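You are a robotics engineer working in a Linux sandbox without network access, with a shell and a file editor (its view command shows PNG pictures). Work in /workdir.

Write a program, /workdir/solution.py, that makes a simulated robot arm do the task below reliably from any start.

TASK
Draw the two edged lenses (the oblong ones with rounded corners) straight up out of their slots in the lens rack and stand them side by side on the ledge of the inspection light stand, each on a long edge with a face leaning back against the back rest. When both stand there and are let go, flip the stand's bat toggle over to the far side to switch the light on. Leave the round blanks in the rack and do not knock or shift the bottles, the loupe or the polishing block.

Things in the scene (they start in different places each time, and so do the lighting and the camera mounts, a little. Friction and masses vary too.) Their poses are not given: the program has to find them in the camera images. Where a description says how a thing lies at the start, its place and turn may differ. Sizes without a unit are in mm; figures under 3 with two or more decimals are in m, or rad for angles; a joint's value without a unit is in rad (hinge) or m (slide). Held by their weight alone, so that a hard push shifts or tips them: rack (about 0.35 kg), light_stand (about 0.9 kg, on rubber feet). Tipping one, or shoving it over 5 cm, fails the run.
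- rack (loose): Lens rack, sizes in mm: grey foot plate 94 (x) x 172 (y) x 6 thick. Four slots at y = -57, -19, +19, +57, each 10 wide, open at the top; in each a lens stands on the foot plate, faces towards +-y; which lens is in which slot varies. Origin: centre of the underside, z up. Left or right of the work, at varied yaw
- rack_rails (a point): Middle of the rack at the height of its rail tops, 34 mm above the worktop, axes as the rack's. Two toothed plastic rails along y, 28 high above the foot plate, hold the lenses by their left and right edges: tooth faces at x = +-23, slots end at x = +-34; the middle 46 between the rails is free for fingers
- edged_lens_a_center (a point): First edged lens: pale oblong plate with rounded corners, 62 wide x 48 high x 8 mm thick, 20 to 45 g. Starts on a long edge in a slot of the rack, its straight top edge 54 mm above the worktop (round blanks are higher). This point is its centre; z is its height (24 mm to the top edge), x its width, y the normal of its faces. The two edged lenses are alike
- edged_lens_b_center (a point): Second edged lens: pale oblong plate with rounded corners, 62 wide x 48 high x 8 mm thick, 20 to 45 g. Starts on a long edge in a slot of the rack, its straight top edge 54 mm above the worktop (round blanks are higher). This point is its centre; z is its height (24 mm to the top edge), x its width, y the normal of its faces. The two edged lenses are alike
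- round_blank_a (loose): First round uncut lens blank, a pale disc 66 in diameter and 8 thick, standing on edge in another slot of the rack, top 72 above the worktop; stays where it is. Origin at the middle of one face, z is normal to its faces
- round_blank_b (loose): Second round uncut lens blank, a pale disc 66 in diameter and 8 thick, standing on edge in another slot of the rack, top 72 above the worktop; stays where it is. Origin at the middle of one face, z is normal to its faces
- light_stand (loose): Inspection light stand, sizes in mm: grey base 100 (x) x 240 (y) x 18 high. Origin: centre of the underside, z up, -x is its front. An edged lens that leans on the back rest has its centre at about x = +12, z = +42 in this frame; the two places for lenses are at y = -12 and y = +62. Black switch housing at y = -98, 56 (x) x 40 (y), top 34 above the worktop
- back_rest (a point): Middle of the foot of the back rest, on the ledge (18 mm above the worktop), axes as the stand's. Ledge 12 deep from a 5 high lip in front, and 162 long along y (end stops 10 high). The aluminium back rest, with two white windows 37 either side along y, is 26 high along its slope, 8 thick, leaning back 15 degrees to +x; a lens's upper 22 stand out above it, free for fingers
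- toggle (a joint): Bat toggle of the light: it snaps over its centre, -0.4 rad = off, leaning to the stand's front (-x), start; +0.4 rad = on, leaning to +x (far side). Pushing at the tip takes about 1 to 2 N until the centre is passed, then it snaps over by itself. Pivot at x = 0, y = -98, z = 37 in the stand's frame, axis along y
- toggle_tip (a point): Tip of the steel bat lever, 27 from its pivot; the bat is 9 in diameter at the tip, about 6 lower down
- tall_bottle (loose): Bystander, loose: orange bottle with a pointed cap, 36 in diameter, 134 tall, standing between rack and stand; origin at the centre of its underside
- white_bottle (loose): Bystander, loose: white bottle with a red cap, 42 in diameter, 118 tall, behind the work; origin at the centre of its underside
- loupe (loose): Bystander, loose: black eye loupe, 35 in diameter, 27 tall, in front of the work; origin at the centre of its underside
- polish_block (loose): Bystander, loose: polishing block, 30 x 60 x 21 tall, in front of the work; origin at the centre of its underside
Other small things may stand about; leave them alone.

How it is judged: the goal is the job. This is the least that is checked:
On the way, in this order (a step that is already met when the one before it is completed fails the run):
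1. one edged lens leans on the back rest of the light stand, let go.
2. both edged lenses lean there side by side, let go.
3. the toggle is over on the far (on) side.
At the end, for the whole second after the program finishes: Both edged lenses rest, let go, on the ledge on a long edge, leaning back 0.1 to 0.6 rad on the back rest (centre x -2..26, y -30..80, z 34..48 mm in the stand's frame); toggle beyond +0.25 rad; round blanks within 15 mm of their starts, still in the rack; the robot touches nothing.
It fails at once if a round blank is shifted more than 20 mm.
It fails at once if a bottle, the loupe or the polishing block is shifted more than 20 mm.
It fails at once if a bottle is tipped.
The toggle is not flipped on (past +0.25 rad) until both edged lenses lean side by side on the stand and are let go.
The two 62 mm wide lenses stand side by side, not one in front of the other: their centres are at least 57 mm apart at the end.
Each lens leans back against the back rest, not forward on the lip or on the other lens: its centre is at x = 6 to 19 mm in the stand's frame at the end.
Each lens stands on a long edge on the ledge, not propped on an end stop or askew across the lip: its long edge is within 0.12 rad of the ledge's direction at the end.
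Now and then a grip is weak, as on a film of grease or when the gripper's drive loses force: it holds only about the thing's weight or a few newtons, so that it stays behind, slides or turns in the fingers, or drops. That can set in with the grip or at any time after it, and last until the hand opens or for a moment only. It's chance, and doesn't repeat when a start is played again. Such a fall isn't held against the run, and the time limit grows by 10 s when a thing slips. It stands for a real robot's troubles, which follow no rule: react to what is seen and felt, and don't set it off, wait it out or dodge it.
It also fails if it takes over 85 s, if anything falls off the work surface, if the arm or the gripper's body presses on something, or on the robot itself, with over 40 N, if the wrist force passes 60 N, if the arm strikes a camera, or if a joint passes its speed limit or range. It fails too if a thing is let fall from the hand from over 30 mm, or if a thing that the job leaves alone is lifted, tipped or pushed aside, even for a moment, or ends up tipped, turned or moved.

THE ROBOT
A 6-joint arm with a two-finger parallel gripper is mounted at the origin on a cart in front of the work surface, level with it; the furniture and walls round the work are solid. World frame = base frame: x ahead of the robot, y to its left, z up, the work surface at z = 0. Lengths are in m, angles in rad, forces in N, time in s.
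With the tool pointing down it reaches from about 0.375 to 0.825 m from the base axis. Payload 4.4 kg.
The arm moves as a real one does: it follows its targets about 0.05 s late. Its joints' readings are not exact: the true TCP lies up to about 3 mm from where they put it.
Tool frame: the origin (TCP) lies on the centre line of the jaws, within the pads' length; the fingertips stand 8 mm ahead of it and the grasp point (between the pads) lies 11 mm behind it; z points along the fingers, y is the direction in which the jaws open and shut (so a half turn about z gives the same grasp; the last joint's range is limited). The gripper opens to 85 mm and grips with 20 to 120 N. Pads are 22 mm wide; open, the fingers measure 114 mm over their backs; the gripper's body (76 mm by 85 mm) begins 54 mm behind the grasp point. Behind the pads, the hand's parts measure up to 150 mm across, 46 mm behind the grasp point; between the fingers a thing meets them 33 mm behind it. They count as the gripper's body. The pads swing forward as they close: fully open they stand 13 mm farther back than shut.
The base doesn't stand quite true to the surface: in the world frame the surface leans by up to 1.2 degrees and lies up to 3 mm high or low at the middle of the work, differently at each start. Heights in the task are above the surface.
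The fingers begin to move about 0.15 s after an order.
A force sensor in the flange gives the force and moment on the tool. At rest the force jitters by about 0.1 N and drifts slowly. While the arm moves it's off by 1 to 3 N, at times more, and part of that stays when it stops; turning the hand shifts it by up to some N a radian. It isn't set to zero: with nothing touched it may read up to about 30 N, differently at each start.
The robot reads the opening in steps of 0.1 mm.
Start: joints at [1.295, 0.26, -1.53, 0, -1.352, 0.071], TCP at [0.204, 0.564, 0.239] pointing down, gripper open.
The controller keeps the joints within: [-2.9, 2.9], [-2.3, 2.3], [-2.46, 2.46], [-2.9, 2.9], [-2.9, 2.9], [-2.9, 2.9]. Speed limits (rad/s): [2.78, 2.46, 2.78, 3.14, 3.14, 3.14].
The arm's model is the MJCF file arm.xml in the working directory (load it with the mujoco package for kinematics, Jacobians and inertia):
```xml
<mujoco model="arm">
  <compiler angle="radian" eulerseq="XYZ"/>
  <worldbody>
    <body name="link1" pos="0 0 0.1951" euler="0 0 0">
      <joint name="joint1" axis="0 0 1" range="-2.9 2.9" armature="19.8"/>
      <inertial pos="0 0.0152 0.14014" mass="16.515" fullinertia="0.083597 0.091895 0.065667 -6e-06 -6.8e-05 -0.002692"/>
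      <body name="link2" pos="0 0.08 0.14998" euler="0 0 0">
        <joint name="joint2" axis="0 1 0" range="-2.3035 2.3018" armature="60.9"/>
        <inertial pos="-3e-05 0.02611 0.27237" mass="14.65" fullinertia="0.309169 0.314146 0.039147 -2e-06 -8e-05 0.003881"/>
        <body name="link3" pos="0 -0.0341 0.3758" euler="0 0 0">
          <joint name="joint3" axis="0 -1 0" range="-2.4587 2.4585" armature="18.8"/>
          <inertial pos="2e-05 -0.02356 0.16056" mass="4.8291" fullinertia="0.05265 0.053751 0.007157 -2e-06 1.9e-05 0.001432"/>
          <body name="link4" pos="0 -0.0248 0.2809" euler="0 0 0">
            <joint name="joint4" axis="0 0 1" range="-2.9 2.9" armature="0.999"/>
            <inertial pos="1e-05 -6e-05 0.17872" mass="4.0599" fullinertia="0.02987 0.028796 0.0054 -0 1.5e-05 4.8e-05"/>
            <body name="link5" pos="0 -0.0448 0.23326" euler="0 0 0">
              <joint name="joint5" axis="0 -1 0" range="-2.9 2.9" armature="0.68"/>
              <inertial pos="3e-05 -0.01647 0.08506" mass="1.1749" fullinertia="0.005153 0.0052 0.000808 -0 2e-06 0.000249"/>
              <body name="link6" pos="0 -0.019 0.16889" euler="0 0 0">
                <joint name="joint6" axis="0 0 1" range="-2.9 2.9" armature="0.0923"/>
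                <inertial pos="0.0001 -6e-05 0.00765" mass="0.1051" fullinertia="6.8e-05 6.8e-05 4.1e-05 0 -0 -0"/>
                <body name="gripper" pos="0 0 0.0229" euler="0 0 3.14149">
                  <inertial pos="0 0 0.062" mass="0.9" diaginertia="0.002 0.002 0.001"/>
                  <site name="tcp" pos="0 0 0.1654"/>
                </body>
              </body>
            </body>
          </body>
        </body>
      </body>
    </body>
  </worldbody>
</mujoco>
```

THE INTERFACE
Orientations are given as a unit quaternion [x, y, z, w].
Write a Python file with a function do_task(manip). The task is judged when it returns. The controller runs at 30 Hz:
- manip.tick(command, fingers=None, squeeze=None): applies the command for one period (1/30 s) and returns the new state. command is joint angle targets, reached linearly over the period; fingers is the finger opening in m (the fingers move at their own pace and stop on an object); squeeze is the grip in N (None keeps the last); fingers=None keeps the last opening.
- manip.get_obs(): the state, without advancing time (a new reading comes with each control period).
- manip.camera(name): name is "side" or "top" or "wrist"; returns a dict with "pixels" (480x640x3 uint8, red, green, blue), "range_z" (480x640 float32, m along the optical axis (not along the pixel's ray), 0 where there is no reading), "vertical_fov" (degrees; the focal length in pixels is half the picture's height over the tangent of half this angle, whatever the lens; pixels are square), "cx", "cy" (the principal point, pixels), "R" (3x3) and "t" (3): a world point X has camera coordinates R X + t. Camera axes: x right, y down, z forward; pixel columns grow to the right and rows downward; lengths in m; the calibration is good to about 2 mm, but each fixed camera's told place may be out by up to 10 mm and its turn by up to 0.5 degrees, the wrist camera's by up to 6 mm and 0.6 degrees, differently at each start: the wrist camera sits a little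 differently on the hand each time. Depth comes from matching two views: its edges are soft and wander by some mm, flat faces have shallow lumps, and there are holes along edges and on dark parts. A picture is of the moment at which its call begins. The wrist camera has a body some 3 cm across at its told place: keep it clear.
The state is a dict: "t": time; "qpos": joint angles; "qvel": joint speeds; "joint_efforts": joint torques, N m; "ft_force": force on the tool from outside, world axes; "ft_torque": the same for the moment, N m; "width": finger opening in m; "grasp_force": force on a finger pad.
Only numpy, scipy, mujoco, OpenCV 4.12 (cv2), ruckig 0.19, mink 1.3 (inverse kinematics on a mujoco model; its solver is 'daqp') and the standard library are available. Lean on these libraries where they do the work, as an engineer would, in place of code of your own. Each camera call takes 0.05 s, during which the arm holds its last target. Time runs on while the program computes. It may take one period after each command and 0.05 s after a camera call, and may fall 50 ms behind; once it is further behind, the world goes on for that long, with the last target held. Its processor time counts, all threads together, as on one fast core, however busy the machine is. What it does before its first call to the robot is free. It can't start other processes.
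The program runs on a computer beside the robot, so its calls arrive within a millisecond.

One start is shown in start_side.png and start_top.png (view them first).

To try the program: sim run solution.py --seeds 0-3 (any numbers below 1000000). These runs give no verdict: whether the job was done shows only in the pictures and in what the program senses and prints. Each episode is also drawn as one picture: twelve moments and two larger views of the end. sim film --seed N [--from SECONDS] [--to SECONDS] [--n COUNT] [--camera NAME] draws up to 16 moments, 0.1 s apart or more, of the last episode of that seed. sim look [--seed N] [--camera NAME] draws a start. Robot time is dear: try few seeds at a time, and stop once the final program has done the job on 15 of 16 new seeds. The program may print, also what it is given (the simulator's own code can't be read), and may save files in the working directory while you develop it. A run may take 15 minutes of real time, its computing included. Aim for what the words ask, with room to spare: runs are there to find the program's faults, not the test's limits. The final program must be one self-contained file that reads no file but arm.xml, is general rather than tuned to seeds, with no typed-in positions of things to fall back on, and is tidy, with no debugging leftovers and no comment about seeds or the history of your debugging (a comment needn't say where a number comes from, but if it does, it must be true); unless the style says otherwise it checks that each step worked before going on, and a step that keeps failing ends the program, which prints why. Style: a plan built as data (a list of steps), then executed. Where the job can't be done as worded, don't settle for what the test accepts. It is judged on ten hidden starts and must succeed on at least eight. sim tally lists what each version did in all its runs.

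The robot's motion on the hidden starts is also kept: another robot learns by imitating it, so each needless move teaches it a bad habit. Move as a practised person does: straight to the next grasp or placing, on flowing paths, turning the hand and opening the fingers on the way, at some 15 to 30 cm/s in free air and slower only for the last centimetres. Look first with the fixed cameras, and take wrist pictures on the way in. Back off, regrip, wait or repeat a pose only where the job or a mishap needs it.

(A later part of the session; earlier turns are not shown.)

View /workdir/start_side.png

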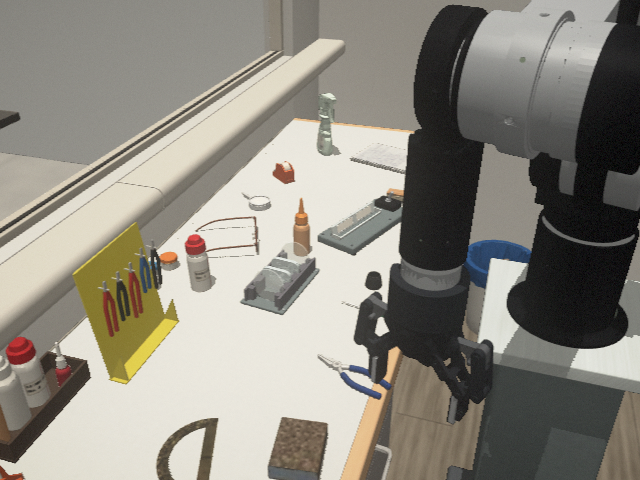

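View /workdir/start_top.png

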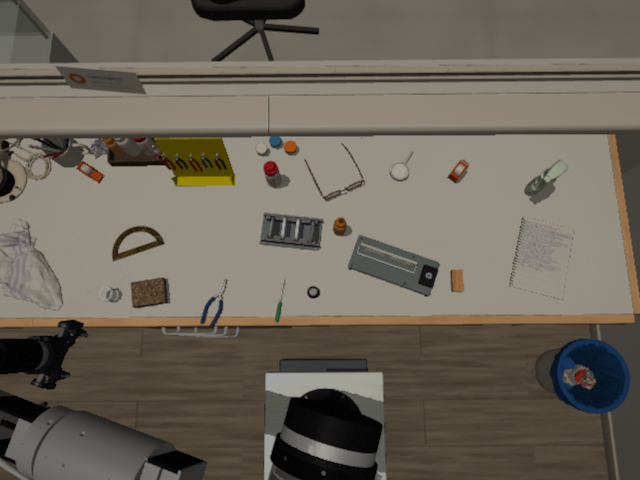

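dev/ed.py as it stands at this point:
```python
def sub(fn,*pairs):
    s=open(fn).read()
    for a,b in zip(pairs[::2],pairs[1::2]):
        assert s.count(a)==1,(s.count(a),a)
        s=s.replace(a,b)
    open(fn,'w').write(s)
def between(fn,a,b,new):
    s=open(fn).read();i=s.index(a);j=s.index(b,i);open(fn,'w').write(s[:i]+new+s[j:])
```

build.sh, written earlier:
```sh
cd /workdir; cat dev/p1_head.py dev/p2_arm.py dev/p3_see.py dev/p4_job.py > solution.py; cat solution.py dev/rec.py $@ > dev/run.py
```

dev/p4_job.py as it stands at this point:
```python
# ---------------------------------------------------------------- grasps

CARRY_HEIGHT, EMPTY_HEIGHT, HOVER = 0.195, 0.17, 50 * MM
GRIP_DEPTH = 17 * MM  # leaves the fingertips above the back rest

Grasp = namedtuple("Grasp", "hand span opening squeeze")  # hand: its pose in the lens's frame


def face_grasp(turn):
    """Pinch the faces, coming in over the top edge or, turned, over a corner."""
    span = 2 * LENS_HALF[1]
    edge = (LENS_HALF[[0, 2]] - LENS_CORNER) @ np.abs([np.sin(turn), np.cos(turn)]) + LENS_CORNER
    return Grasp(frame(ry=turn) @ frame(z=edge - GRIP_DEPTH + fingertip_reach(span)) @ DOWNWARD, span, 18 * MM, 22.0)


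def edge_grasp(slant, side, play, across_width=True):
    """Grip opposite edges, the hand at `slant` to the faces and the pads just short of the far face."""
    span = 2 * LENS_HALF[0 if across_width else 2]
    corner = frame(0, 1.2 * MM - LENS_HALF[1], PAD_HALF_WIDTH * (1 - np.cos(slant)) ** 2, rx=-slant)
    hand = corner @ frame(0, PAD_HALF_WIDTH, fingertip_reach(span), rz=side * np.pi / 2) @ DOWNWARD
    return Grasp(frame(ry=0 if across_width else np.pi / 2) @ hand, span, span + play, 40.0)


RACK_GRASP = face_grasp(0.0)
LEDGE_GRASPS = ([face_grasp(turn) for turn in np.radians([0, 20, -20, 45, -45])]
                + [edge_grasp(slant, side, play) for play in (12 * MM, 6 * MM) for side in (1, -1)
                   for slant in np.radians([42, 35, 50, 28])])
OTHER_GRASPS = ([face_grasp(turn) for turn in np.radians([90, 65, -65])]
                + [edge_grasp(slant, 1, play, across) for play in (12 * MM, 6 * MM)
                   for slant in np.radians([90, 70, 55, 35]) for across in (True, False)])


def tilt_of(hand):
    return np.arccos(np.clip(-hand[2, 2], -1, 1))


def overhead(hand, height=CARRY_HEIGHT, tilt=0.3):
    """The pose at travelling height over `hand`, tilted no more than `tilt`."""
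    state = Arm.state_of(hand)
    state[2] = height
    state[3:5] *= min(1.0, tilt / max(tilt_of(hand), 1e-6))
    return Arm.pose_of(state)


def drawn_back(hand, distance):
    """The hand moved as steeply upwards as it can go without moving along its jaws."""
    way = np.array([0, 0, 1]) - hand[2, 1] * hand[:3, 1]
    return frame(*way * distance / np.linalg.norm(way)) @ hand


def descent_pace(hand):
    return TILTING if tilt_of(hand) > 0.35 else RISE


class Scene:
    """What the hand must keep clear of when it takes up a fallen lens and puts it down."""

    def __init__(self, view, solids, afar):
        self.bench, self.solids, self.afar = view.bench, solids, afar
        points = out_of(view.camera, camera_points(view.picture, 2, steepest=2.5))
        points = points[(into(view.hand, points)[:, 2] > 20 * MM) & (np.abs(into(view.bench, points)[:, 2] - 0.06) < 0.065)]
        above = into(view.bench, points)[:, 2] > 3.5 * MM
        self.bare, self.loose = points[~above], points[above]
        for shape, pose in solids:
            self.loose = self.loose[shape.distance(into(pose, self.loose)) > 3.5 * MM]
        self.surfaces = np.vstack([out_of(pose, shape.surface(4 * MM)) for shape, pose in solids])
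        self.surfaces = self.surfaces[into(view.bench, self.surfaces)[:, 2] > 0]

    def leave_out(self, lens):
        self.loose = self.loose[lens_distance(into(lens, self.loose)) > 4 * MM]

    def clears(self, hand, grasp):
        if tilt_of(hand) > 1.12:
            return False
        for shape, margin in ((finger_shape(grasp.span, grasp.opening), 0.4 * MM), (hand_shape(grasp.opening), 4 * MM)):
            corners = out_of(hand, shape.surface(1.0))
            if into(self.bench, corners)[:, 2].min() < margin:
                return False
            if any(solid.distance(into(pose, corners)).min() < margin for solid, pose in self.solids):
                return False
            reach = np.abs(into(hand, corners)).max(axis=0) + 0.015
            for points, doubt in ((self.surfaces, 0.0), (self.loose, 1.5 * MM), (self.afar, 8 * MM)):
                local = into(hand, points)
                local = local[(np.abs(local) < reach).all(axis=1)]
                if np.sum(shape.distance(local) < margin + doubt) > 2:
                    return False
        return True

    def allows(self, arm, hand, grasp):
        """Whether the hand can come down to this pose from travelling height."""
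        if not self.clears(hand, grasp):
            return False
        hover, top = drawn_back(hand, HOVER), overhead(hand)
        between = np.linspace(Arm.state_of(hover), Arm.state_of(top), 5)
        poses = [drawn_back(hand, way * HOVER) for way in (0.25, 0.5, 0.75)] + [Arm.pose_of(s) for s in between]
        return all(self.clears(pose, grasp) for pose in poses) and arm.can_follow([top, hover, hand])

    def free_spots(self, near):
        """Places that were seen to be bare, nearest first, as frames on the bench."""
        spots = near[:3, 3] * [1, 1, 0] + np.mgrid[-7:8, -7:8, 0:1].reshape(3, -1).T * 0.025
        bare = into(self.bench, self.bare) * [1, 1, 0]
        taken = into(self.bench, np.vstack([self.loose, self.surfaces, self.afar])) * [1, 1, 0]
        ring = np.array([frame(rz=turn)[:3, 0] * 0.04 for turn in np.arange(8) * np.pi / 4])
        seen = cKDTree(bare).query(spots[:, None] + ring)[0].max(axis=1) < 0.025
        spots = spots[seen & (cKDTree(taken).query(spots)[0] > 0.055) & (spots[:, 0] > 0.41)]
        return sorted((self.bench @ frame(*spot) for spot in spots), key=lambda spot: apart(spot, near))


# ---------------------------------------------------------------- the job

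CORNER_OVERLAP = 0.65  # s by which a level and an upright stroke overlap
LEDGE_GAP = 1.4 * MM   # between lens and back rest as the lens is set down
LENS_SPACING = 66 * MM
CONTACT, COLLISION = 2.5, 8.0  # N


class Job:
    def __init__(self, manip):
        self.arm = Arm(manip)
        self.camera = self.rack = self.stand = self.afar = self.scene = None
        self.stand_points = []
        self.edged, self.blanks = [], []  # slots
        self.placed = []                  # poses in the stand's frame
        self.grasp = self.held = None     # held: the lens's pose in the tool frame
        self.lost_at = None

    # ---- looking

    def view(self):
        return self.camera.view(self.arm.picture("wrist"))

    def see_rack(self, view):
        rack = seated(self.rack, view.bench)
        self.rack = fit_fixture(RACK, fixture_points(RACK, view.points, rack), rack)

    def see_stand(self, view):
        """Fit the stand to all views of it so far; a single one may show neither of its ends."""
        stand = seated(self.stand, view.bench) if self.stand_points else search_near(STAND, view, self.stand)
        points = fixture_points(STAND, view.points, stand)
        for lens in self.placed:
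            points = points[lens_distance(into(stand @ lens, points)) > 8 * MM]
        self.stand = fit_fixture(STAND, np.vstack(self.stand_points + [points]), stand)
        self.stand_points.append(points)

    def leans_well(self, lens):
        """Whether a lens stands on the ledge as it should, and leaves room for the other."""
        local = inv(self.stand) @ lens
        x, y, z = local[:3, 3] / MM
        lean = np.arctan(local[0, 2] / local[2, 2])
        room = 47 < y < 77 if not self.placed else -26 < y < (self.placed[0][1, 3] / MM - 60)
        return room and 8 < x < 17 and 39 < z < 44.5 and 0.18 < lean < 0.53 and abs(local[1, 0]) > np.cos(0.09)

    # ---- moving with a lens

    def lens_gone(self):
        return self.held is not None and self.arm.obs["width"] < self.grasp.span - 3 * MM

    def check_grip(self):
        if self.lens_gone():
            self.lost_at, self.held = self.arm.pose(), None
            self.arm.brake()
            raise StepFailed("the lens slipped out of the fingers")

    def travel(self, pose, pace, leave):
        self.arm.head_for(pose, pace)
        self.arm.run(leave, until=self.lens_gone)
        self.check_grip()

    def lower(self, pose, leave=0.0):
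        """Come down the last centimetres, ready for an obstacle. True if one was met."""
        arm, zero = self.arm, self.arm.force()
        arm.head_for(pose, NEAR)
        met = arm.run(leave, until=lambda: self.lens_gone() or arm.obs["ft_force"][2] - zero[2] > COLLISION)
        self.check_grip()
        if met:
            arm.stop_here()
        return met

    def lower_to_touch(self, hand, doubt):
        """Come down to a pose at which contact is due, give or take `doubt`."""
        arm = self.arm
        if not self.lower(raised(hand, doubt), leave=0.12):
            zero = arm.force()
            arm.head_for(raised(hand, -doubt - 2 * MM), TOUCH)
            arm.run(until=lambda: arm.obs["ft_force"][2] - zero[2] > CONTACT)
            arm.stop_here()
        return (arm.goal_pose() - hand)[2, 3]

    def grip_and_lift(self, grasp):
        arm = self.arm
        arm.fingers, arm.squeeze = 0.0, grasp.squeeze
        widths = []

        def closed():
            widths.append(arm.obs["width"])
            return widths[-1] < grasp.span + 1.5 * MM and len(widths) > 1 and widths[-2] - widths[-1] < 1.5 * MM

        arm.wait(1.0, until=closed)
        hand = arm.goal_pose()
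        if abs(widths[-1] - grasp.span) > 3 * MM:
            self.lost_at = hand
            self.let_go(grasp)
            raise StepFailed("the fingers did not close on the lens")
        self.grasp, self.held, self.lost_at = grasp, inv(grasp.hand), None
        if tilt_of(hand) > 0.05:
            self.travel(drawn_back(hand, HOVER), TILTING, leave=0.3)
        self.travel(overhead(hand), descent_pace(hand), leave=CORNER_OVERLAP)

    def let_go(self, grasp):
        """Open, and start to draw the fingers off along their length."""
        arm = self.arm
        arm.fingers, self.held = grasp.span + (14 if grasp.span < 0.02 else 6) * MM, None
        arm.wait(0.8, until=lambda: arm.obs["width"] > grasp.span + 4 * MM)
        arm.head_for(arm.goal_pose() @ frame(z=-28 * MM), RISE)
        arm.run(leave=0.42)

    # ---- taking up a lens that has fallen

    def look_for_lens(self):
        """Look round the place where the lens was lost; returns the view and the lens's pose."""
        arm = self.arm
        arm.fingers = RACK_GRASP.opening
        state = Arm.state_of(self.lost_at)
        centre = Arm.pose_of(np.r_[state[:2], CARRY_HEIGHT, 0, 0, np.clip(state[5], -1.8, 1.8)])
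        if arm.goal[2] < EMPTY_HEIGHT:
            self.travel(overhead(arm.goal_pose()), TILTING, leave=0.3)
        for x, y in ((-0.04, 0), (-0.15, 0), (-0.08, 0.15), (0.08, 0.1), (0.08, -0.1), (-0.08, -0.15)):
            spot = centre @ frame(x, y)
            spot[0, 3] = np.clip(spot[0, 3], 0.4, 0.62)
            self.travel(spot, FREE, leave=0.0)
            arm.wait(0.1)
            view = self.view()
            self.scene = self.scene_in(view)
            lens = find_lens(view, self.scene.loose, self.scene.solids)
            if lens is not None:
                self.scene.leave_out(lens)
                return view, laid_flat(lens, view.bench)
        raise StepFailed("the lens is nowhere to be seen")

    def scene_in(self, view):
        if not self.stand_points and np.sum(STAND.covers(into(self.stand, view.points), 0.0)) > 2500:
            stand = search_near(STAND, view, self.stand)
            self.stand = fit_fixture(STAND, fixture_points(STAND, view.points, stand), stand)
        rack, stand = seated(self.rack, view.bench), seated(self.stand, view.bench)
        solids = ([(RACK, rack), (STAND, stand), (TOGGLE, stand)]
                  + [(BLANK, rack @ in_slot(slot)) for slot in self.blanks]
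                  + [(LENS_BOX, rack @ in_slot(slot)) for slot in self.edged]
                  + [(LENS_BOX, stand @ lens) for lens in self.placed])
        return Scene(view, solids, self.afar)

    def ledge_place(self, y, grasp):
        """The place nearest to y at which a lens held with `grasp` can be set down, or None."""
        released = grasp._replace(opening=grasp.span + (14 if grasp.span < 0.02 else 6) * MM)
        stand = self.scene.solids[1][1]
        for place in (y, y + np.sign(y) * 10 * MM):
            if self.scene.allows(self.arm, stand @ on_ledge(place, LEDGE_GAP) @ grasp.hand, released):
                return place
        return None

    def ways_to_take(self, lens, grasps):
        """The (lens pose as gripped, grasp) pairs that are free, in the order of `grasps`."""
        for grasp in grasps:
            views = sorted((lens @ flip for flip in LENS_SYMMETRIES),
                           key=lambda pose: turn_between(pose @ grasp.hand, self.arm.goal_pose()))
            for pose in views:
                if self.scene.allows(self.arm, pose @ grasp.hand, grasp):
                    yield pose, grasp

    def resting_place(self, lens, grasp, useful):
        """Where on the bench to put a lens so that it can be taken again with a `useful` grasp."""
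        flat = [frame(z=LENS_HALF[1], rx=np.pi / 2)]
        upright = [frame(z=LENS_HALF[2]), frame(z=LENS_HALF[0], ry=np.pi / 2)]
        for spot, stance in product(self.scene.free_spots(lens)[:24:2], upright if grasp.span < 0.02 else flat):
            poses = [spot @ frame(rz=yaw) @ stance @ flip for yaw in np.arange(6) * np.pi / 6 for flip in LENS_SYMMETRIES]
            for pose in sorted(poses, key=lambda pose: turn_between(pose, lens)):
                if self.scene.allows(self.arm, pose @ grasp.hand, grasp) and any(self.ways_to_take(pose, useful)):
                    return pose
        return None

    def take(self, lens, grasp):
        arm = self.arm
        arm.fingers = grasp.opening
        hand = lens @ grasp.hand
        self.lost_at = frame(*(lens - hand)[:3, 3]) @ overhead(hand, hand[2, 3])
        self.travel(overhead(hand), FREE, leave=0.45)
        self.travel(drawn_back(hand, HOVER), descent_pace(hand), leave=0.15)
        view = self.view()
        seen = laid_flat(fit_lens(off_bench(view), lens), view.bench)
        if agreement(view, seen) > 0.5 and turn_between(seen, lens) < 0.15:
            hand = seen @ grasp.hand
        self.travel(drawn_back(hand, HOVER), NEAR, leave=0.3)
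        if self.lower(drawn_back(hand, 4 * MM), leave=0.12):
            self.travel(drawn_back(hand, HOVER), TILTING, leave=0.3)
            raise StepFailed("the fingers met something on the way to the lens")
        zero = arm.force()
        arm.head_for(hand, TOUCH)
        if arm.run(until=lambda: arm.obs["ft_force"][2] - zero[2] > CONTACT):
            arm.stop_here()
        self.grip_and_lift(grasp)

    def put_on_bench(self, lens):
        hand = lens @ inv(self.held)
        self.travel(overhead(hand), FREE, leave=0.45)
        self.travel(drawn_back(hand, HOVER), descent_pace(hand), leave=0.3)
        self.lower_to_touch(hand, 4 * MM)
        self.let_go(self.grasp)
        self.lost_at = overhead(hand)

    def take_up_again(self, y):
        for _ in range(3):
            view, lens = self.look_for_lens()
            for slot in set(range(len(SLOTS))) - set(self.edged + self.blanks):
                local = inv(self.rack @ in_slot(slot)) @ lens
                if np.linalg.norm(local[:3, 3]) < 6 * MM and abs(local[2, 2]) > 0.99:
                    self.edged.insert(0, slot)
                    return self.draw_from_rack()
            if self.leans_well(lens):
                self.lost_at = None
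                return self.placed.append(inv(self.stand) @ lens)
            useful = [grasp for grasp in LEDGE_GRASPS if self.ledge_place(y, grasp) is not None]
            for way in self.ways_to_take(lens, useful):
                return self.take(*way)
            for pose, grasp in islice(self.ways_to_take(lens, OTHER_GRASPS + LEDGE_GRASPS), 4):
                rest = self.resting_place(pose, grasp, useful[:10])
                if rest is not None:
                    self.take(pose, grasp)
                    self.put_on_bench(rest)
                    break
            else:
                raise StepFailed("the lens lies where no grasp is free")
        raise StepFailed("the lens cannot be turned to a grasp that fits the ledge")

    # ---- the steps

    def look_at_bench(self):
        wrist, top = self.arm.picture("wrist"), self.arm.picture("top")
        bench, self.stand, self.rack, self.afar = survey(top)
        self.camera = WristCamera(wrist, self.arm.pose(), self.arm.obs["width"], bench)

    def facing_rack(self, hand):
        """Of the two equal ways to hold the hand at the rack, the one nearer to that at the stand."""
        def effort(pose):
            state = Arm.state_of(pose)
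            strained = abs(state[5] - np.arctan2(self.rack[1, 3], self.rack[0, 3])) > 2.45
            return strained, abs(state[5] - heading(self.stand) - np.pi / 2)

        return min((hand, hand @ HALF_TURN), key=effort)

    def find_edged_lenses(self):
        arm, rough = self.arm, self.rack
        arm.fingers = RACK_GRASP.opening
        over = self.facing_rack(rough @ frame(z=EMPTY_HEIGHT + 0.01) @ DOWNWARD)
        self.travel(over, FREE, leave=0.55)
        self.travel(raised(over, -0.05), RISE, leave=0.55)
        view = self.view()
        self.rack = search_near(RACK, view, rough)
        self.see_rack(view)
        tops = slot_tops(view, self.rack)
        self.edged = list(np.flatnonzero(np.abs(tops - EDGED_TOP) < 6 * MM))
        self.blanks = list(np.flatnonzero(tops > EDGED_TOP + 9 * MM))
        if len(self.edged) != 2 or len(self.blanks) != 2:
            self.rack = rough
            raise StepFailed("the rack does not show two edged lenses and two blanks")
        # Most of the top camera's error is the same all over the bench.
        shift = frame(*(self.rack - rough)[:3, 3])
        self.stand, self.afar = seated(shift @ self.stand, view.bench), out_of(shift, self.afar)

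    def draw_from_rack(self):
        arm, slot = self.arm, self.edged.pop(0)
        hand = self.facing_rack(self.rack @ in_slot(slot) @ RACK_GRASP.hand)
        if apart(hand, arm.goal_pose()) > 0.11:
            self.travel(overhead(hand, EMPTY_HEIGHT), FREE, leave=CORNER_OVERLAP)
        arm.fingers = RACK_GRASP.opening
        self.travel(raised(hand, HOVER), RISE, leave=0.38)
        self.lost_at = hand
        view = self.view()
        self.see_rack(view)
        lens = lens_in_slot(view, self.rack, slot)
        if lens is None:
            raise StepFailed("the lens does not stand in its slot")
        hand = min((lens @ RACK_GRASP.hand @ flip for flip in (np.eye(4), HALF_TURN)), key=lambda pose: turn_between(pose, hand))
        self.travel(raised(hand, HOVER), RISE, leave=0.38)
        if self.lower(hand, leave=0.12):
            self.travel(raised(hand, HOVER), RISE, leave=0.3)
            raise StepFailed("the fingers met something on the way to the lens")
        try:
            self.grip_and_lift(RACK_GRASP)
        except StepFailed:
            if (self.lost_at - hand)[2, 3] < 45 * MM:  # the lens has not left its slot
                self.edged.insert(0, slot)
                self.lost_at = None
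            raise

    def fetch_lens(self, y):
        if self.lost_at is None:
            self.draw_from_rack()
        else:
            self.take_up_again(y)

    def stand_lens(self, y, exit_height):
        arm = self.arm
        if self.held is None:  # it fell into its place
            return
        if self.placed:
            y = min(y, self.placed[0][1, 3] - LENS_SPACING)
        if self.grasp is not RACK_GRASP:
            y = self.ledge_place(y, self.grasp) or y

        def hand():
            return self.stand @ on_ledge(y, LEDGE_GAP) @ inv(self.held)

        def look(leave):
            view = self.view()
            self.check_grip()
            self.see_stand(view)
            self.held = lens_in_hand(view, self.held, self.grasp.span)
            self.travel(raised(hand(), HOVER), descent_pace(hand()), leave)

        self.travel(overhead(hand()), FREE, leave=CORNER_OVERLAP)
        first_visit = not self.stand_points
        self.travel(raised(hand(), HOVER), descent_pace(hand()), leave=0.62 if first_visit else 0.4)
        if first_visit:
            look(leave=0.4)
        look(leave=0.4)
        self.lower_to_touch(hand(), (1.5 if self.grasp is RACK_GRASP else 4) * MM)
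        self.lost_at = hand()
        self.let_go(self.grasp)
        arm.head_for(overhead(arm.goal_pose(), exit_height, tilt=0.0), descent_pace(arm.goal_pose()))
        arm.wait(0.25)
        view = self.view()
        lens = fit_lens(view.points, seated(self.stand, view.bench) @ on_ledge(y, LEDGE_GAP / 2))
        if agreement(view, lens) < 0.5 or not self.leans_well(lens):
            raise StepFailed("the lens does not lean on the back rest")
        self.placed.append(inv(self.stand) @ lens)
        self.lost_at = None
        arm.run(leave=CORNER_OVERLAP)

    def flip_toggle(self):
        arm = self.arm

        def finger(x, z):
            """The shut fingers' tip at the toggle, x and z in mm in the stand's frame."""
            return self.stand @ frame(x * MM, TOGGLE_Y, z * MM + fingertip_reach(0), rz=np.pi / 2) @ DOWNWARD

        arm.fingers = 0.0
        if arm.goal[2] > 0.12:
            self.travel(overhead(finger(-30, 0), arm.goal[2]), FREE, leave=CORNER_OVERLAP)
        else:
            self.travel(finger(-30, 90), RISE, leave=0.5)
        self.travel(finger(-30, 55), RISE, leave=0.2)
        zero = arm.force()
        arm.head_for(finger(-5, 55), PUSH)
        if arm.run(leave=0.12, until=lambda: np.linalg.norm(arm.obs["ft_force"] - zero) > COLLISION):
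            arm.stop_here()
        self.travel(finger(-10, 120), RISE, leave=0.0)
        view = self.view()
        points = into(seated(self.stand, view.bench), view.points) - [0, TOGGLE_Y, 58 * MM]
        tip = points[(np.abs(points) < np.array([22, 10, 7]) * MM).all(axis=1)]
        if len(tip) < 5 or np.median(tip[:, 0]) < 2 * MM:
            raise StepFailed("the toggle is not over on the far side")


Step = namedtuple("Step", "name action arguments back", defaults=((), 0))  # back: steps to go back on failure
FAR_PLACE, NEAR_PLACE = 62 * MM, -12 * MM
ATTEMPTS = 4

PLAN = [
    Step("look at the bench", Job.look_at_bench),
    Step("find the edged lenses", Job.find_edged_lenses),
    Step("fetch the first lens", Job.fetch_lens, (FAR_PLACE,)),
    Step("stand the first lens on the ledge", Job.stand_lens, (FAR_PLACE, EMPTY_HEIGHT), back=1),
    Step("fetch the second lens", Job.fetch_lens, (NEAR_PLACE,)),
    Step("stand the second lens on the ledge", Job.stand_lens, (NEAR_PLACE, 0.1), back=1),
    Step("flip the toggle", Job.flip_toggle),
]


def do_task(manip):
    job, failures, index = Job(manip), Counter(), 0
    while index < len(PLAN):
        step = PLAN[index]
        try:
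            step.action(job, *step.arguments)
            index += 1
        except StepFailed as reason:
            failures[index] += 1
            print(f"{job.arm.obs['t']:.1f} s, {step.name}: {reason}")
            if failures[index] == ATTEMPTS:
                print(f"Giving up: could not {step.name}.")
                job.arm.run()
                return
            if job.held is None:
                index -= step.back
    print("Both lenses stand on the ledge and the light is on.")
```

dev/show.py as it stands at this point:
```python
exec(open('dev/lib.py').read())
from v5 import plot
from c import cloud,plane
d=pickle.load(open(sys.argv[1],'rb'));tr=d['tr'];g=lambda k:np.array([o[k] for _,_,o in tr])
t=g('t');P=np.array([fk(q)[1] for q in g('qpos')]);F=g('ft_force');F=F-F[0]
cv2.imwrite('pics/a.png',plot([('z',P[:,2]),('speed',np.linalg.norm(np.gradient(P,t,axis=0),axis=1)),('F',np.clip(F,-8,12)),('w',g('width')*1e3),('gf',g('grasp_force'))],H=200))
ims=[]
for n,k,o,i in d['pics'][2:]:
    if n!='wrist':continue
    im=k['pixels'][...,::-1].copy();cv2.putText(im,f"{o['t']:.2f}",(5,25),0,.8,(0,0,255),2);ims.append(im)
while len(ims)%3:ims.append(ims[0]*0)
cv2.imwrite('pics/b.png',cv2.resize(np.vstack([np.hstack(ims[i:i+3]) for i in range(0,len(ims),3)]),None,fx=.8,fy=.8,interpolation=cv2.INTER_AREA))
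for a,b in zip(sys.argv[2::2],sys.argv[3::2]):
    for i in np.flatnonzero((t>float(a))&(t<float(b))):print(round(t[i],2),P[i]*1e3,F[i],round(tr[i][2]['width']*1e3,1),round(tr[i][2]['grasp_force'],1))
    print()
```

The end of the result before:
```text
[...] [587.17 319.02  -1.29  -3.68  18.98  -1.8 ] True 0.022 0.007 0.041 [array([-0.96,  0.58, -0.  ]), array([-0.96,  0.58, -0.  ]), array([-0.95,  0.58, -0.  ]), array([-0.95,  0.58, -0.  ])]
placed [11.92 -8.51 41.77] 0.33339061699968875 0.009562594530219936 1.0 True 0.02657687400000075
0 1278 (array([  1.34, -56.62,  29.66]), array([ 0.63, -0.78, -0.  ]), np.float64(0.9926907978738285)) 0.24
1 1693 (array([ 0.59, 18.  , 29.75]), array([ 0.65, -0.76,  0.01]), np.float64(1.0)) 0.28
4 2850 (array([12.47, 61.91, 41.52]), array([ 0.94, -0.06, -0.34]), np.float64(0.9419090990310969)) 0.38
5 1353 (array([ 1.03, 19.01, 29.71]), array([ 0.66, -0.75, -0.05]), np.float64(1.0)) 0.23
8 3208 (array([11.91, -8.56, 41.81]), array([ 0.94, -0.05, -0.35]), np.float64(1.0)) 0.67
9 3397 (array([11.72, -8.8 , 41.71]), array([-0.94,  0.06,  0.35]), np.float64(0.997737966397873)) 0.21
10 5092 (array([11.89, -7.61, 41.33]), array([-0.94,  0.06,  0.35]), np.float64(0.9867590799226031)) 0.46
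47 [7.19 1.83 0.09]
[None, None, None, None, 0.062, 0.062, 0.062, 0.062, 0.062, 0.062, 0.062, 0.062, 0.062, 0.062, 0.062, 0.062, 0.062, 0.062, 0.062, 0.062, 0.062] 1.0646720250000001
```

```bash
cd /workdir; python - <<'E'
import sys;sys.path.insert(0,'dev')
from ed import *
f='dev/p4_job.py'
sub(f,'([face_grasp(turn) for turn in np.radians([0, 20, -20, 45, -45])]','([RACK_GRASP] + [face_grasp(turn) for turn in np.radians([20, -20, 45, -45])]',
'''        released = grasp._replace''','''        if grasp is RACK_GRASP:
            return y
        released = grasp._replace''','''        if self.grasp is not RACK_GRASP:
            y = self.ledge_place(y, self.grasp) or y
''','''        y = self.ledge_place(y, self.grasp) or y
''')
E
sh dev/build.sh; sim run dev/run.py --seeds 2-5
```

```text
seed 2: ran (25.32 s, 0.16 s of it while the program computed)
  peaks (forces smoothed over 0.04 s; joint_speed as a share of its limit): {'wrist_N': 23.18, 'joint_speed': 0.37}
  printed:
      [7.49] lower_to_touch 0.5 mm
      [8.19] leans_well True [12.35 61.46 41.76] lean 0.33 skew 0.018
      [14.71] lower_to_touch 0.4 mm
      [15.41] leans_well True [ 12.58 -11.29  41.49] lean 0.36 skew 0.005
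    17.8 s, flip the toggle: the toggle is not over on the far side
    19.9 s, flip the toggle: the toggle is not over on the far side
    21.9 s, flip the toggle: the toggle is not over on the far side
    24.0 s, flip the toggle: the toggle is not over on the far side
    Giving up: could not flip the toggle.
      stalls [] weak None 
      data/run_15326_1669.pkl
seed 3: ran (30.02 s, 0.18 s of it while the program computed)
  peaks (forces smoothed over 0.04 s; joint_speed as a share of its limit): {'wrist_N': 22.18, 'joint_speed': 0.24}
  printed:
      [10.42] lower_to_touch 0.6 mm
      [11.12] leans_well True [12.36 62.95 41.98] lean 0.30 skew 0.013
      [19.53] lower_to_touch 0.5 mm
      [20.23] leans_well True [ 11.87 -11.58  41.78] lean 0.32 skew 0.013
    22.6 s, flip the toggle: the toggle is not over on the far side
    24.6 s, flip the toggle: the toggle is not over on the far side
    26.6 s, flip the toggle: the toggle is not over on the far side
    28.7 s, flip the toggle: the toggle is not over on the far side
    Giving up: could not flip the toggle.
      stalls [] weak None 
      data/run_15342_1670.pkl
seed 4: ran (30.05 s, 0.12 s of it while the program computed)
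  peaks (forces smoothed over 0.04 s; joint_speed as a share of its limit): {'wrist_N': 19.72, 'joint_speed': 0.41}
  printed:
      [10.32] lower_to_touch 0.4 mm
      [11.02] leans_well True [12.37 61.71 42.15] lean 0.35 skew 0.007
      [19.70] lower_to_touch 0.6 mm
      [20.40] leans_well True [ 12.78 -11.94  42.18] lean 0.34 skew 0.011
    22.8 s, flip the toggle: the toggle is not over on the far side
    24.7 s, flip the toggle: the toggle is not over on the far side
    26.7 s, flip the toggle: the toggle is not over on the far side
    28.7 s, flip the toggle: the toggle is not over on the far side
    Giving up: could not flip the toggle.
      stalls [] weak None 
      data/run_15338_1671.pkl
seed 5: ran (29.52 s, 0.16 s of it while the program computed)
  peaks (forces smoothed over 0.04 s; joint_speed as a share of its limit): {'wrist_N': 23.48, 'joint_speed': 0.24}
  printed:
      [10.26] lower_to_touch 0.8 mm
      [10.96] leans_well True [12.32 62.36 42.19] lean 0.33 skew 0.011
      [19.14] lower_to_touch 0.8 mm
      [19.84] leans_well True [ 12.5  -11.26  42.13] lean 0.32 skew 0.010
    22.2 s, flip the toggle: the toggle is not over on the far side
    24.2 s, flip the toggle: the toggle is not over on the far side
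    26.2 s, flip the toggle: the toggle is not over on the far side
    28.2 s, flip the toggle: the toggle is not over on the far side
    Giving up: could not flip the toggle.
      stalls [] weak None 
      data/run_15327_1675.pkl
seed 2 drawn, picture: /workdir/pics/film_18_2.png
seed 3 drawn, picture: /workdir/pics/film_18_3.png
seed 4 drawn, picture: /workdir/pics/film_18_4.png
seed 5 drawn, picture: /workdir/pics/film_18_5.png
4 run
```

```bash
cd /workdir; python dev/show.py data/run_15326_1669.pkl 7.2 7.8 16.2 17.3
```

View /workdir/pics/b.png

View /workdir/pics/a.png

```text
Traceback (most recent call last):
  File "/workdir/dev/show.py", line 1, in <module>
    exec(open('dev/lib.py').read())
    ~~~~^^^^^^^^^^^^^^^^^^^^^^^^^^^
  File "<string>", line 8, in <module>
AttributeError: 'Shape' object has no attribute 'height_map'
```

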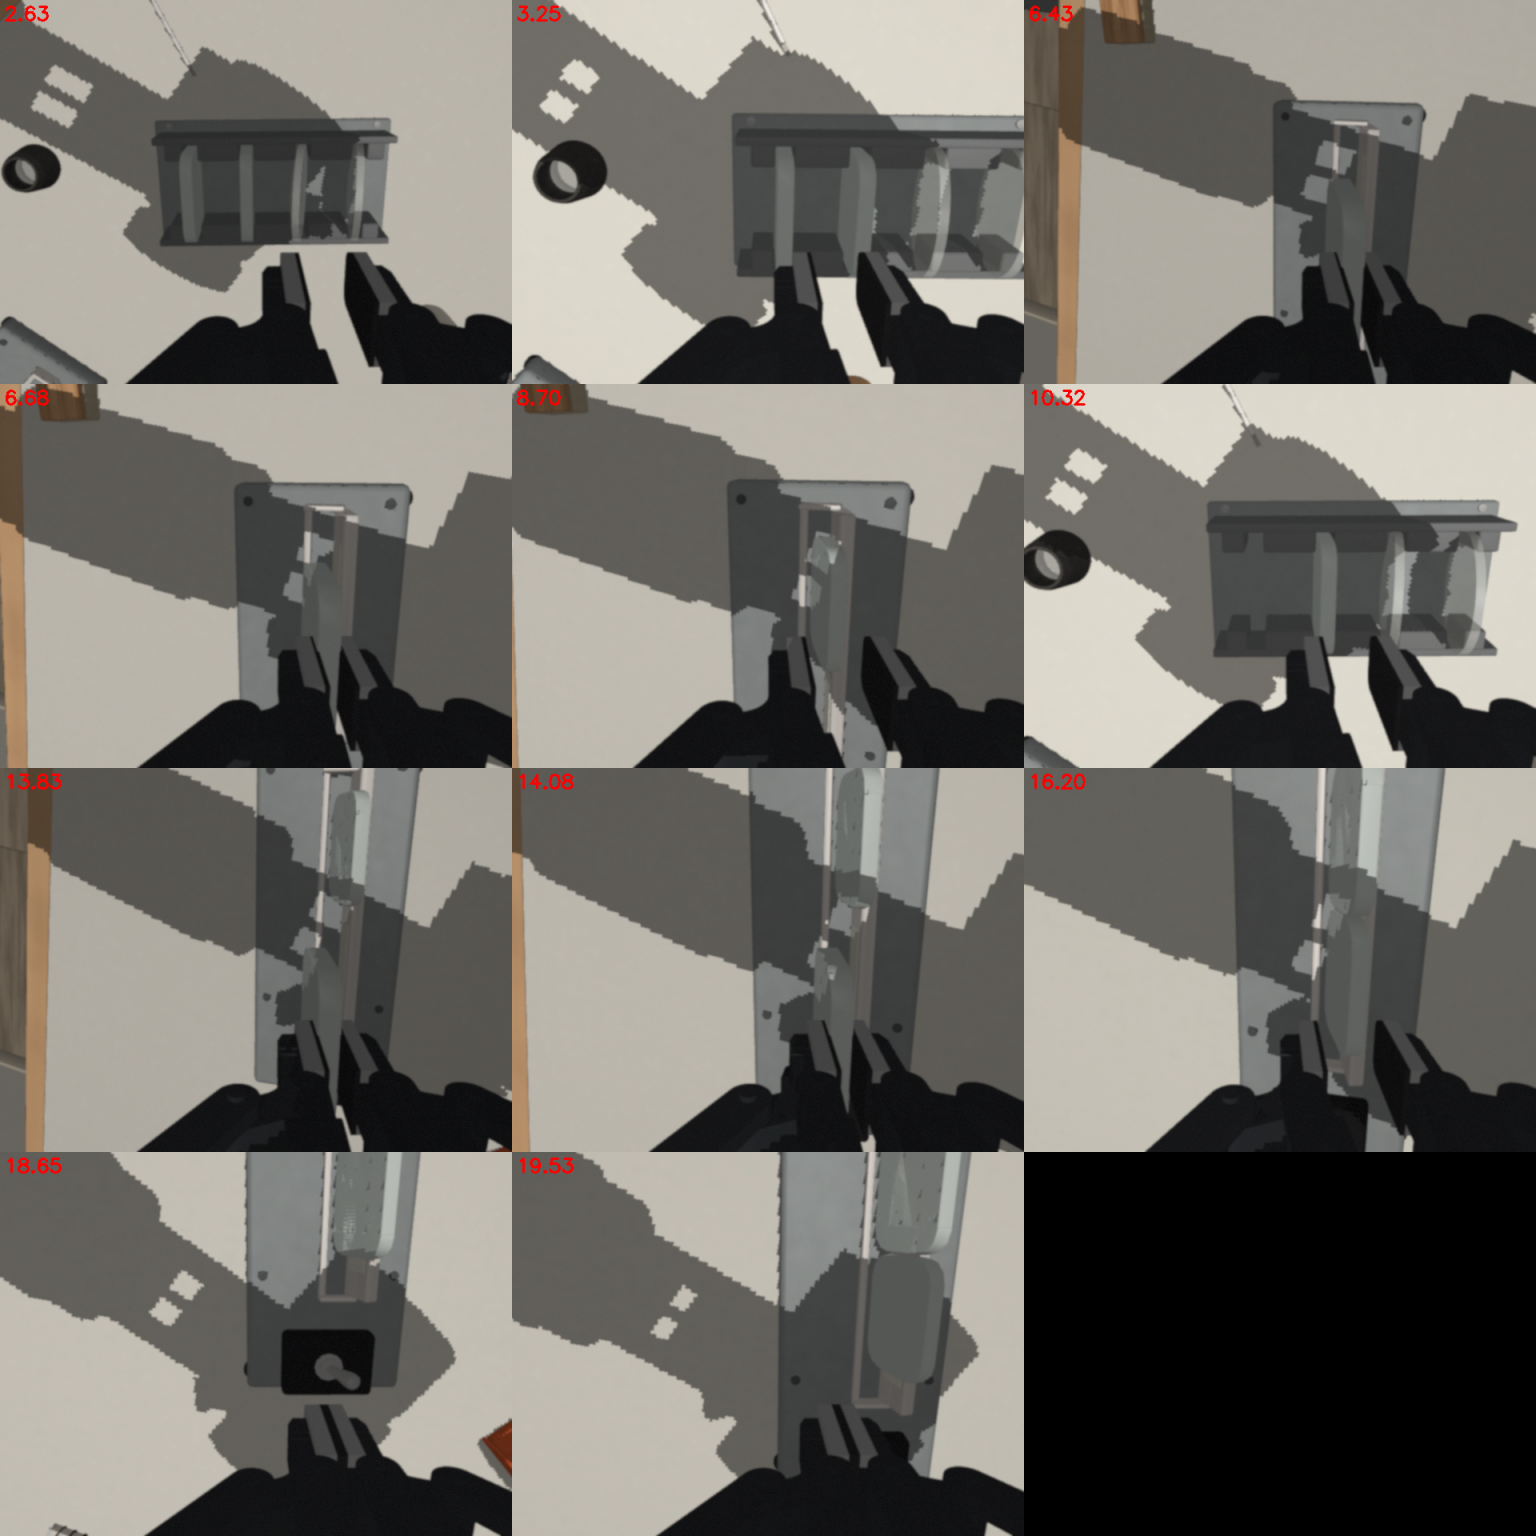

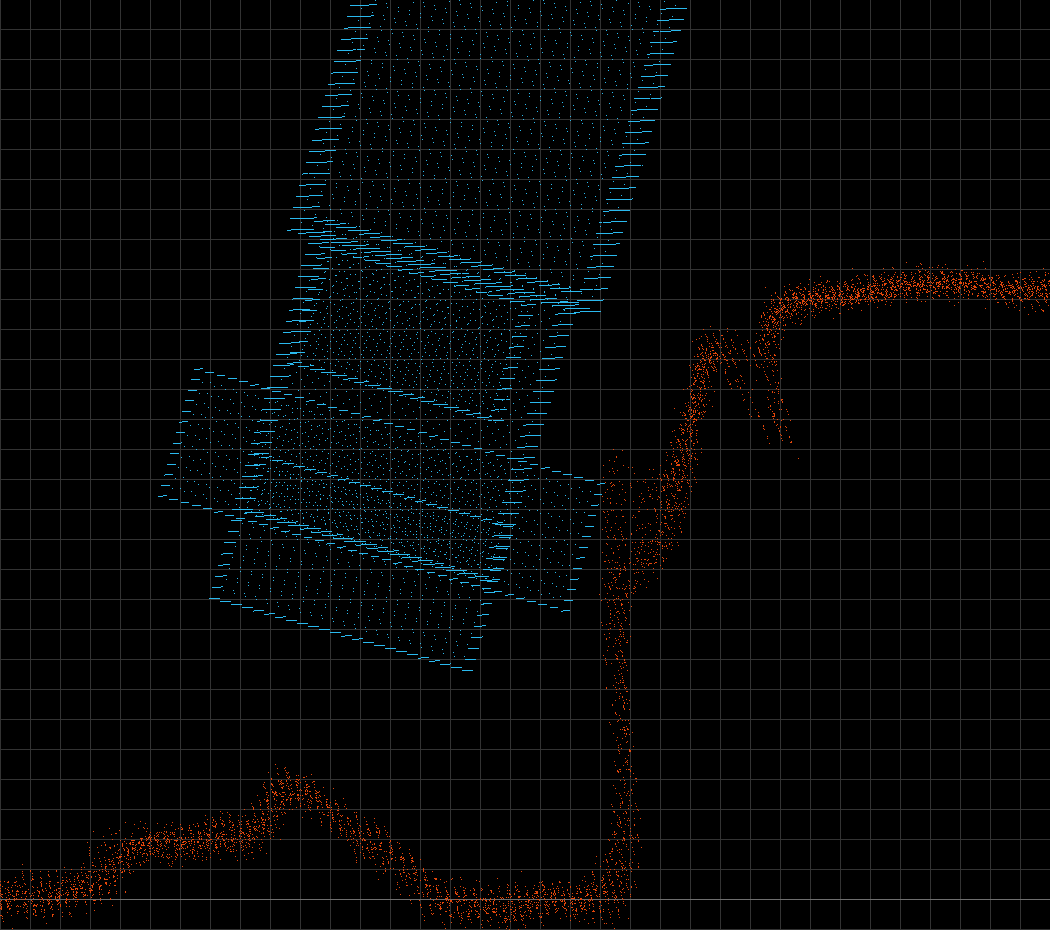

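```bash
cd /workdir; python - <<'E'
s=open('dev/lib.py').read().split('TS=')[0];open('dev/lib.py','w').write(s)
E
sed -i "s/fx=.8,fy=.8/fx=.6,fy=.6/; s/len(ims)%3/len(ims)%4/; s/ims\[i:i+3\]) for i in range(0,len(ims),3)/ims[i:i+4]) for i in range(0,len(ims),4)/" dev/show.py
python dev/show.py data/run_15326_1669.pkl 7.25 7.8 16.3 17.3
```

View /workdir/pics/b.png

```text
7.26 [ 501.09 -110.19   57.64] [-0.37 -0.51 -0.73] 7.4 25.0
7.29 [ 501.13 -110.2    57.35] [-0.54 -0.52 -0.55] 7.4 25.0
7.32 [ 501.16 -110.21   57.15] [-0.57 -0.32 -0.75] 7.4 25.0
7.36 [ 501.19 -110.21   56.97] [-0.48 -0.04 -0.62] 7.4 25.0
7.39 [ 501.24 -110.23   56.76] [-0.54 -0.09 -0.72] 7.4 25.0
7.42 [ 501.3  -110.24   56.55] [-0.4  -0.41 -0.81] 7.4 25.0
7.46 [ 501.36 -110.25   56.33] [-0.16 -0.04 -0.74] 7.4 25.0
7.49 [ 501.4  -110.26   56.11] [-0.3  -0.26  2.08] 7.4 25.3
7.52 [ 501.35 -110.26   55.91] [ 0.26 -0.29  2.07] 7.4 25.5
7.56 [ 501.33 -110.25   55.88] [-0.24 -0.5   1.59] 7.4 25.5
7.59 [ 501.32 -110.26   55.87] [-0.25 -0.38  1.77] 7.4 25.5
7.62 [ 501.33 -110.25   55.88] [-0.31 -0.31  1.45] 7.4 25.5
7.66 [ 501.32 -110.25   55.87] [-0.07 -0.19 -0.46] 8.8 0.0
7.69 [ 501.32 -110.25   55.87] [-0.45 -0.31 -0.22] 13.2 0.0
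7.72 [ 501.31 -110.25   55.87] [-0.19 -0.34 -0.49] 18.1 0.0
7.76 [ 501.32 -110.25   55.87] [-0.39 -0.51 -0.63] 21.5 0.0
7.79 [ 501.32 -110.25   55.87] [-0.38 -0.2  -0.62] 22.0 0.0

16.32 [ 405.53 -241.77   81.53] [ 0.11 -0.37  0.89] 0.0 0.0
16.36 [ 404.25 -242.9    78.27] [ 0.25 -0.8   0.6 ] 0.0 0.0
16.39 [ 403.43 -243.71   74.97] [-0.14 -1.44 -0.03] 0.0 0.0
16.42 [ 402.96 -244.18   71.74] [ 0.13 -0.41 -0.27] 0.0 0.0
16.46 [ 402.8  -244.39   68.73] [-0.46 -0.96 -0.75] 0.0 0.0
16.49 [ 402.81 -244.41   66.07] [ 0.21 -1.52 -0.51] 0.0 0.0
16.52 [ 402.82 -244.43   63.86] [ 0.18 -1.3  -0.63] 0.0 0.0
16.56 [ 402.88 -244.48   62.16] [-0.44 -0.73 -0.56] 0.0 0.0
16.59 [ 403.04 -244.57   60.95] [ 0.19 -0.58  0.14] 0.0 0.0
16.62 [ 402.91 -244.5    59.91] [-0.34  0.13 -0.58] 0.0 0.0
16.66 [ 402.88 -244.49   59.23] [-0.29 -0.04 -0.59] 0.0 0.0
16.69 [ 403.48 -244.79   58.9 ] [-0.96 -0.39 -0.65] 0.0 0.0
16.73 [ 404.71 -245.3    58.86] [-1.23 -0.96 -0.61] 0.0 0.0
16.76 [ 406.43 -245.94   59.02] [-1.4  -1.17  0.04] 0.0 0.0
16.79 [ 408.42 -246.64   59.28] [-0.64 -0.89 -0.43] 0.0 0.0
16.82 [ 410.48 -247.34   59.54] [-0.46 -0.9   0.15] 0.0 0.0
16.86 [ 412.18 -247.86   59.76] [-0.44 -0.81  0.08] 0.0 0.0
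16.89 [ 413.77 -248.35   59.88] [-1.78 -0.79  0.65] -0.0 0.8
16.92 [ 415.18 -248.79   59.89] [-4.65  0.18  5.1 ] -0.0 2.1
16.96 [ 416.54 -249.24   59.82] [-6.2   1.11 10.33] -0.0 5.1
16.99 [ 417.84 -249.72   59.76] [-7.38  1.11 20.26] -0.0 10.0
17.02 [ 418.52 -250.05   59.74] [-7.34  3.13 25.25] -0.0 12.5
17.06 [ 418.63 -250.09   59.92] [-6.95  3.11 19.37] -0.0 10.4
17.09 [ 418.87 -250.19   60.53] [-2.9   2.17  5.43] -0.0 3.6
17.12 [ 419.25 -250.39   61.56] [-0.47  0.07 -1.48] -0.0 0.1
17.16 [ 419.34 -250.42   62.91] [-1.05 -0.46 -0.58] -0.0 0.1
17.19 [ 418.92 -250.2    64.57] [-0.51 -0.86 -0.74] -0.0 0.0
17.23 [ 418.19 -249.81   66.55] [-0.    0.16 -0.96] 0.0 0.0
17.26 [ 417.44 -249.4    68.97] [-0.02  0.07 -0.97] 0.0 0.0
17.29 [ 416.93 -249.12   72.01] [-0.01  0.1  -0.9 ] 0.0 0.0
```

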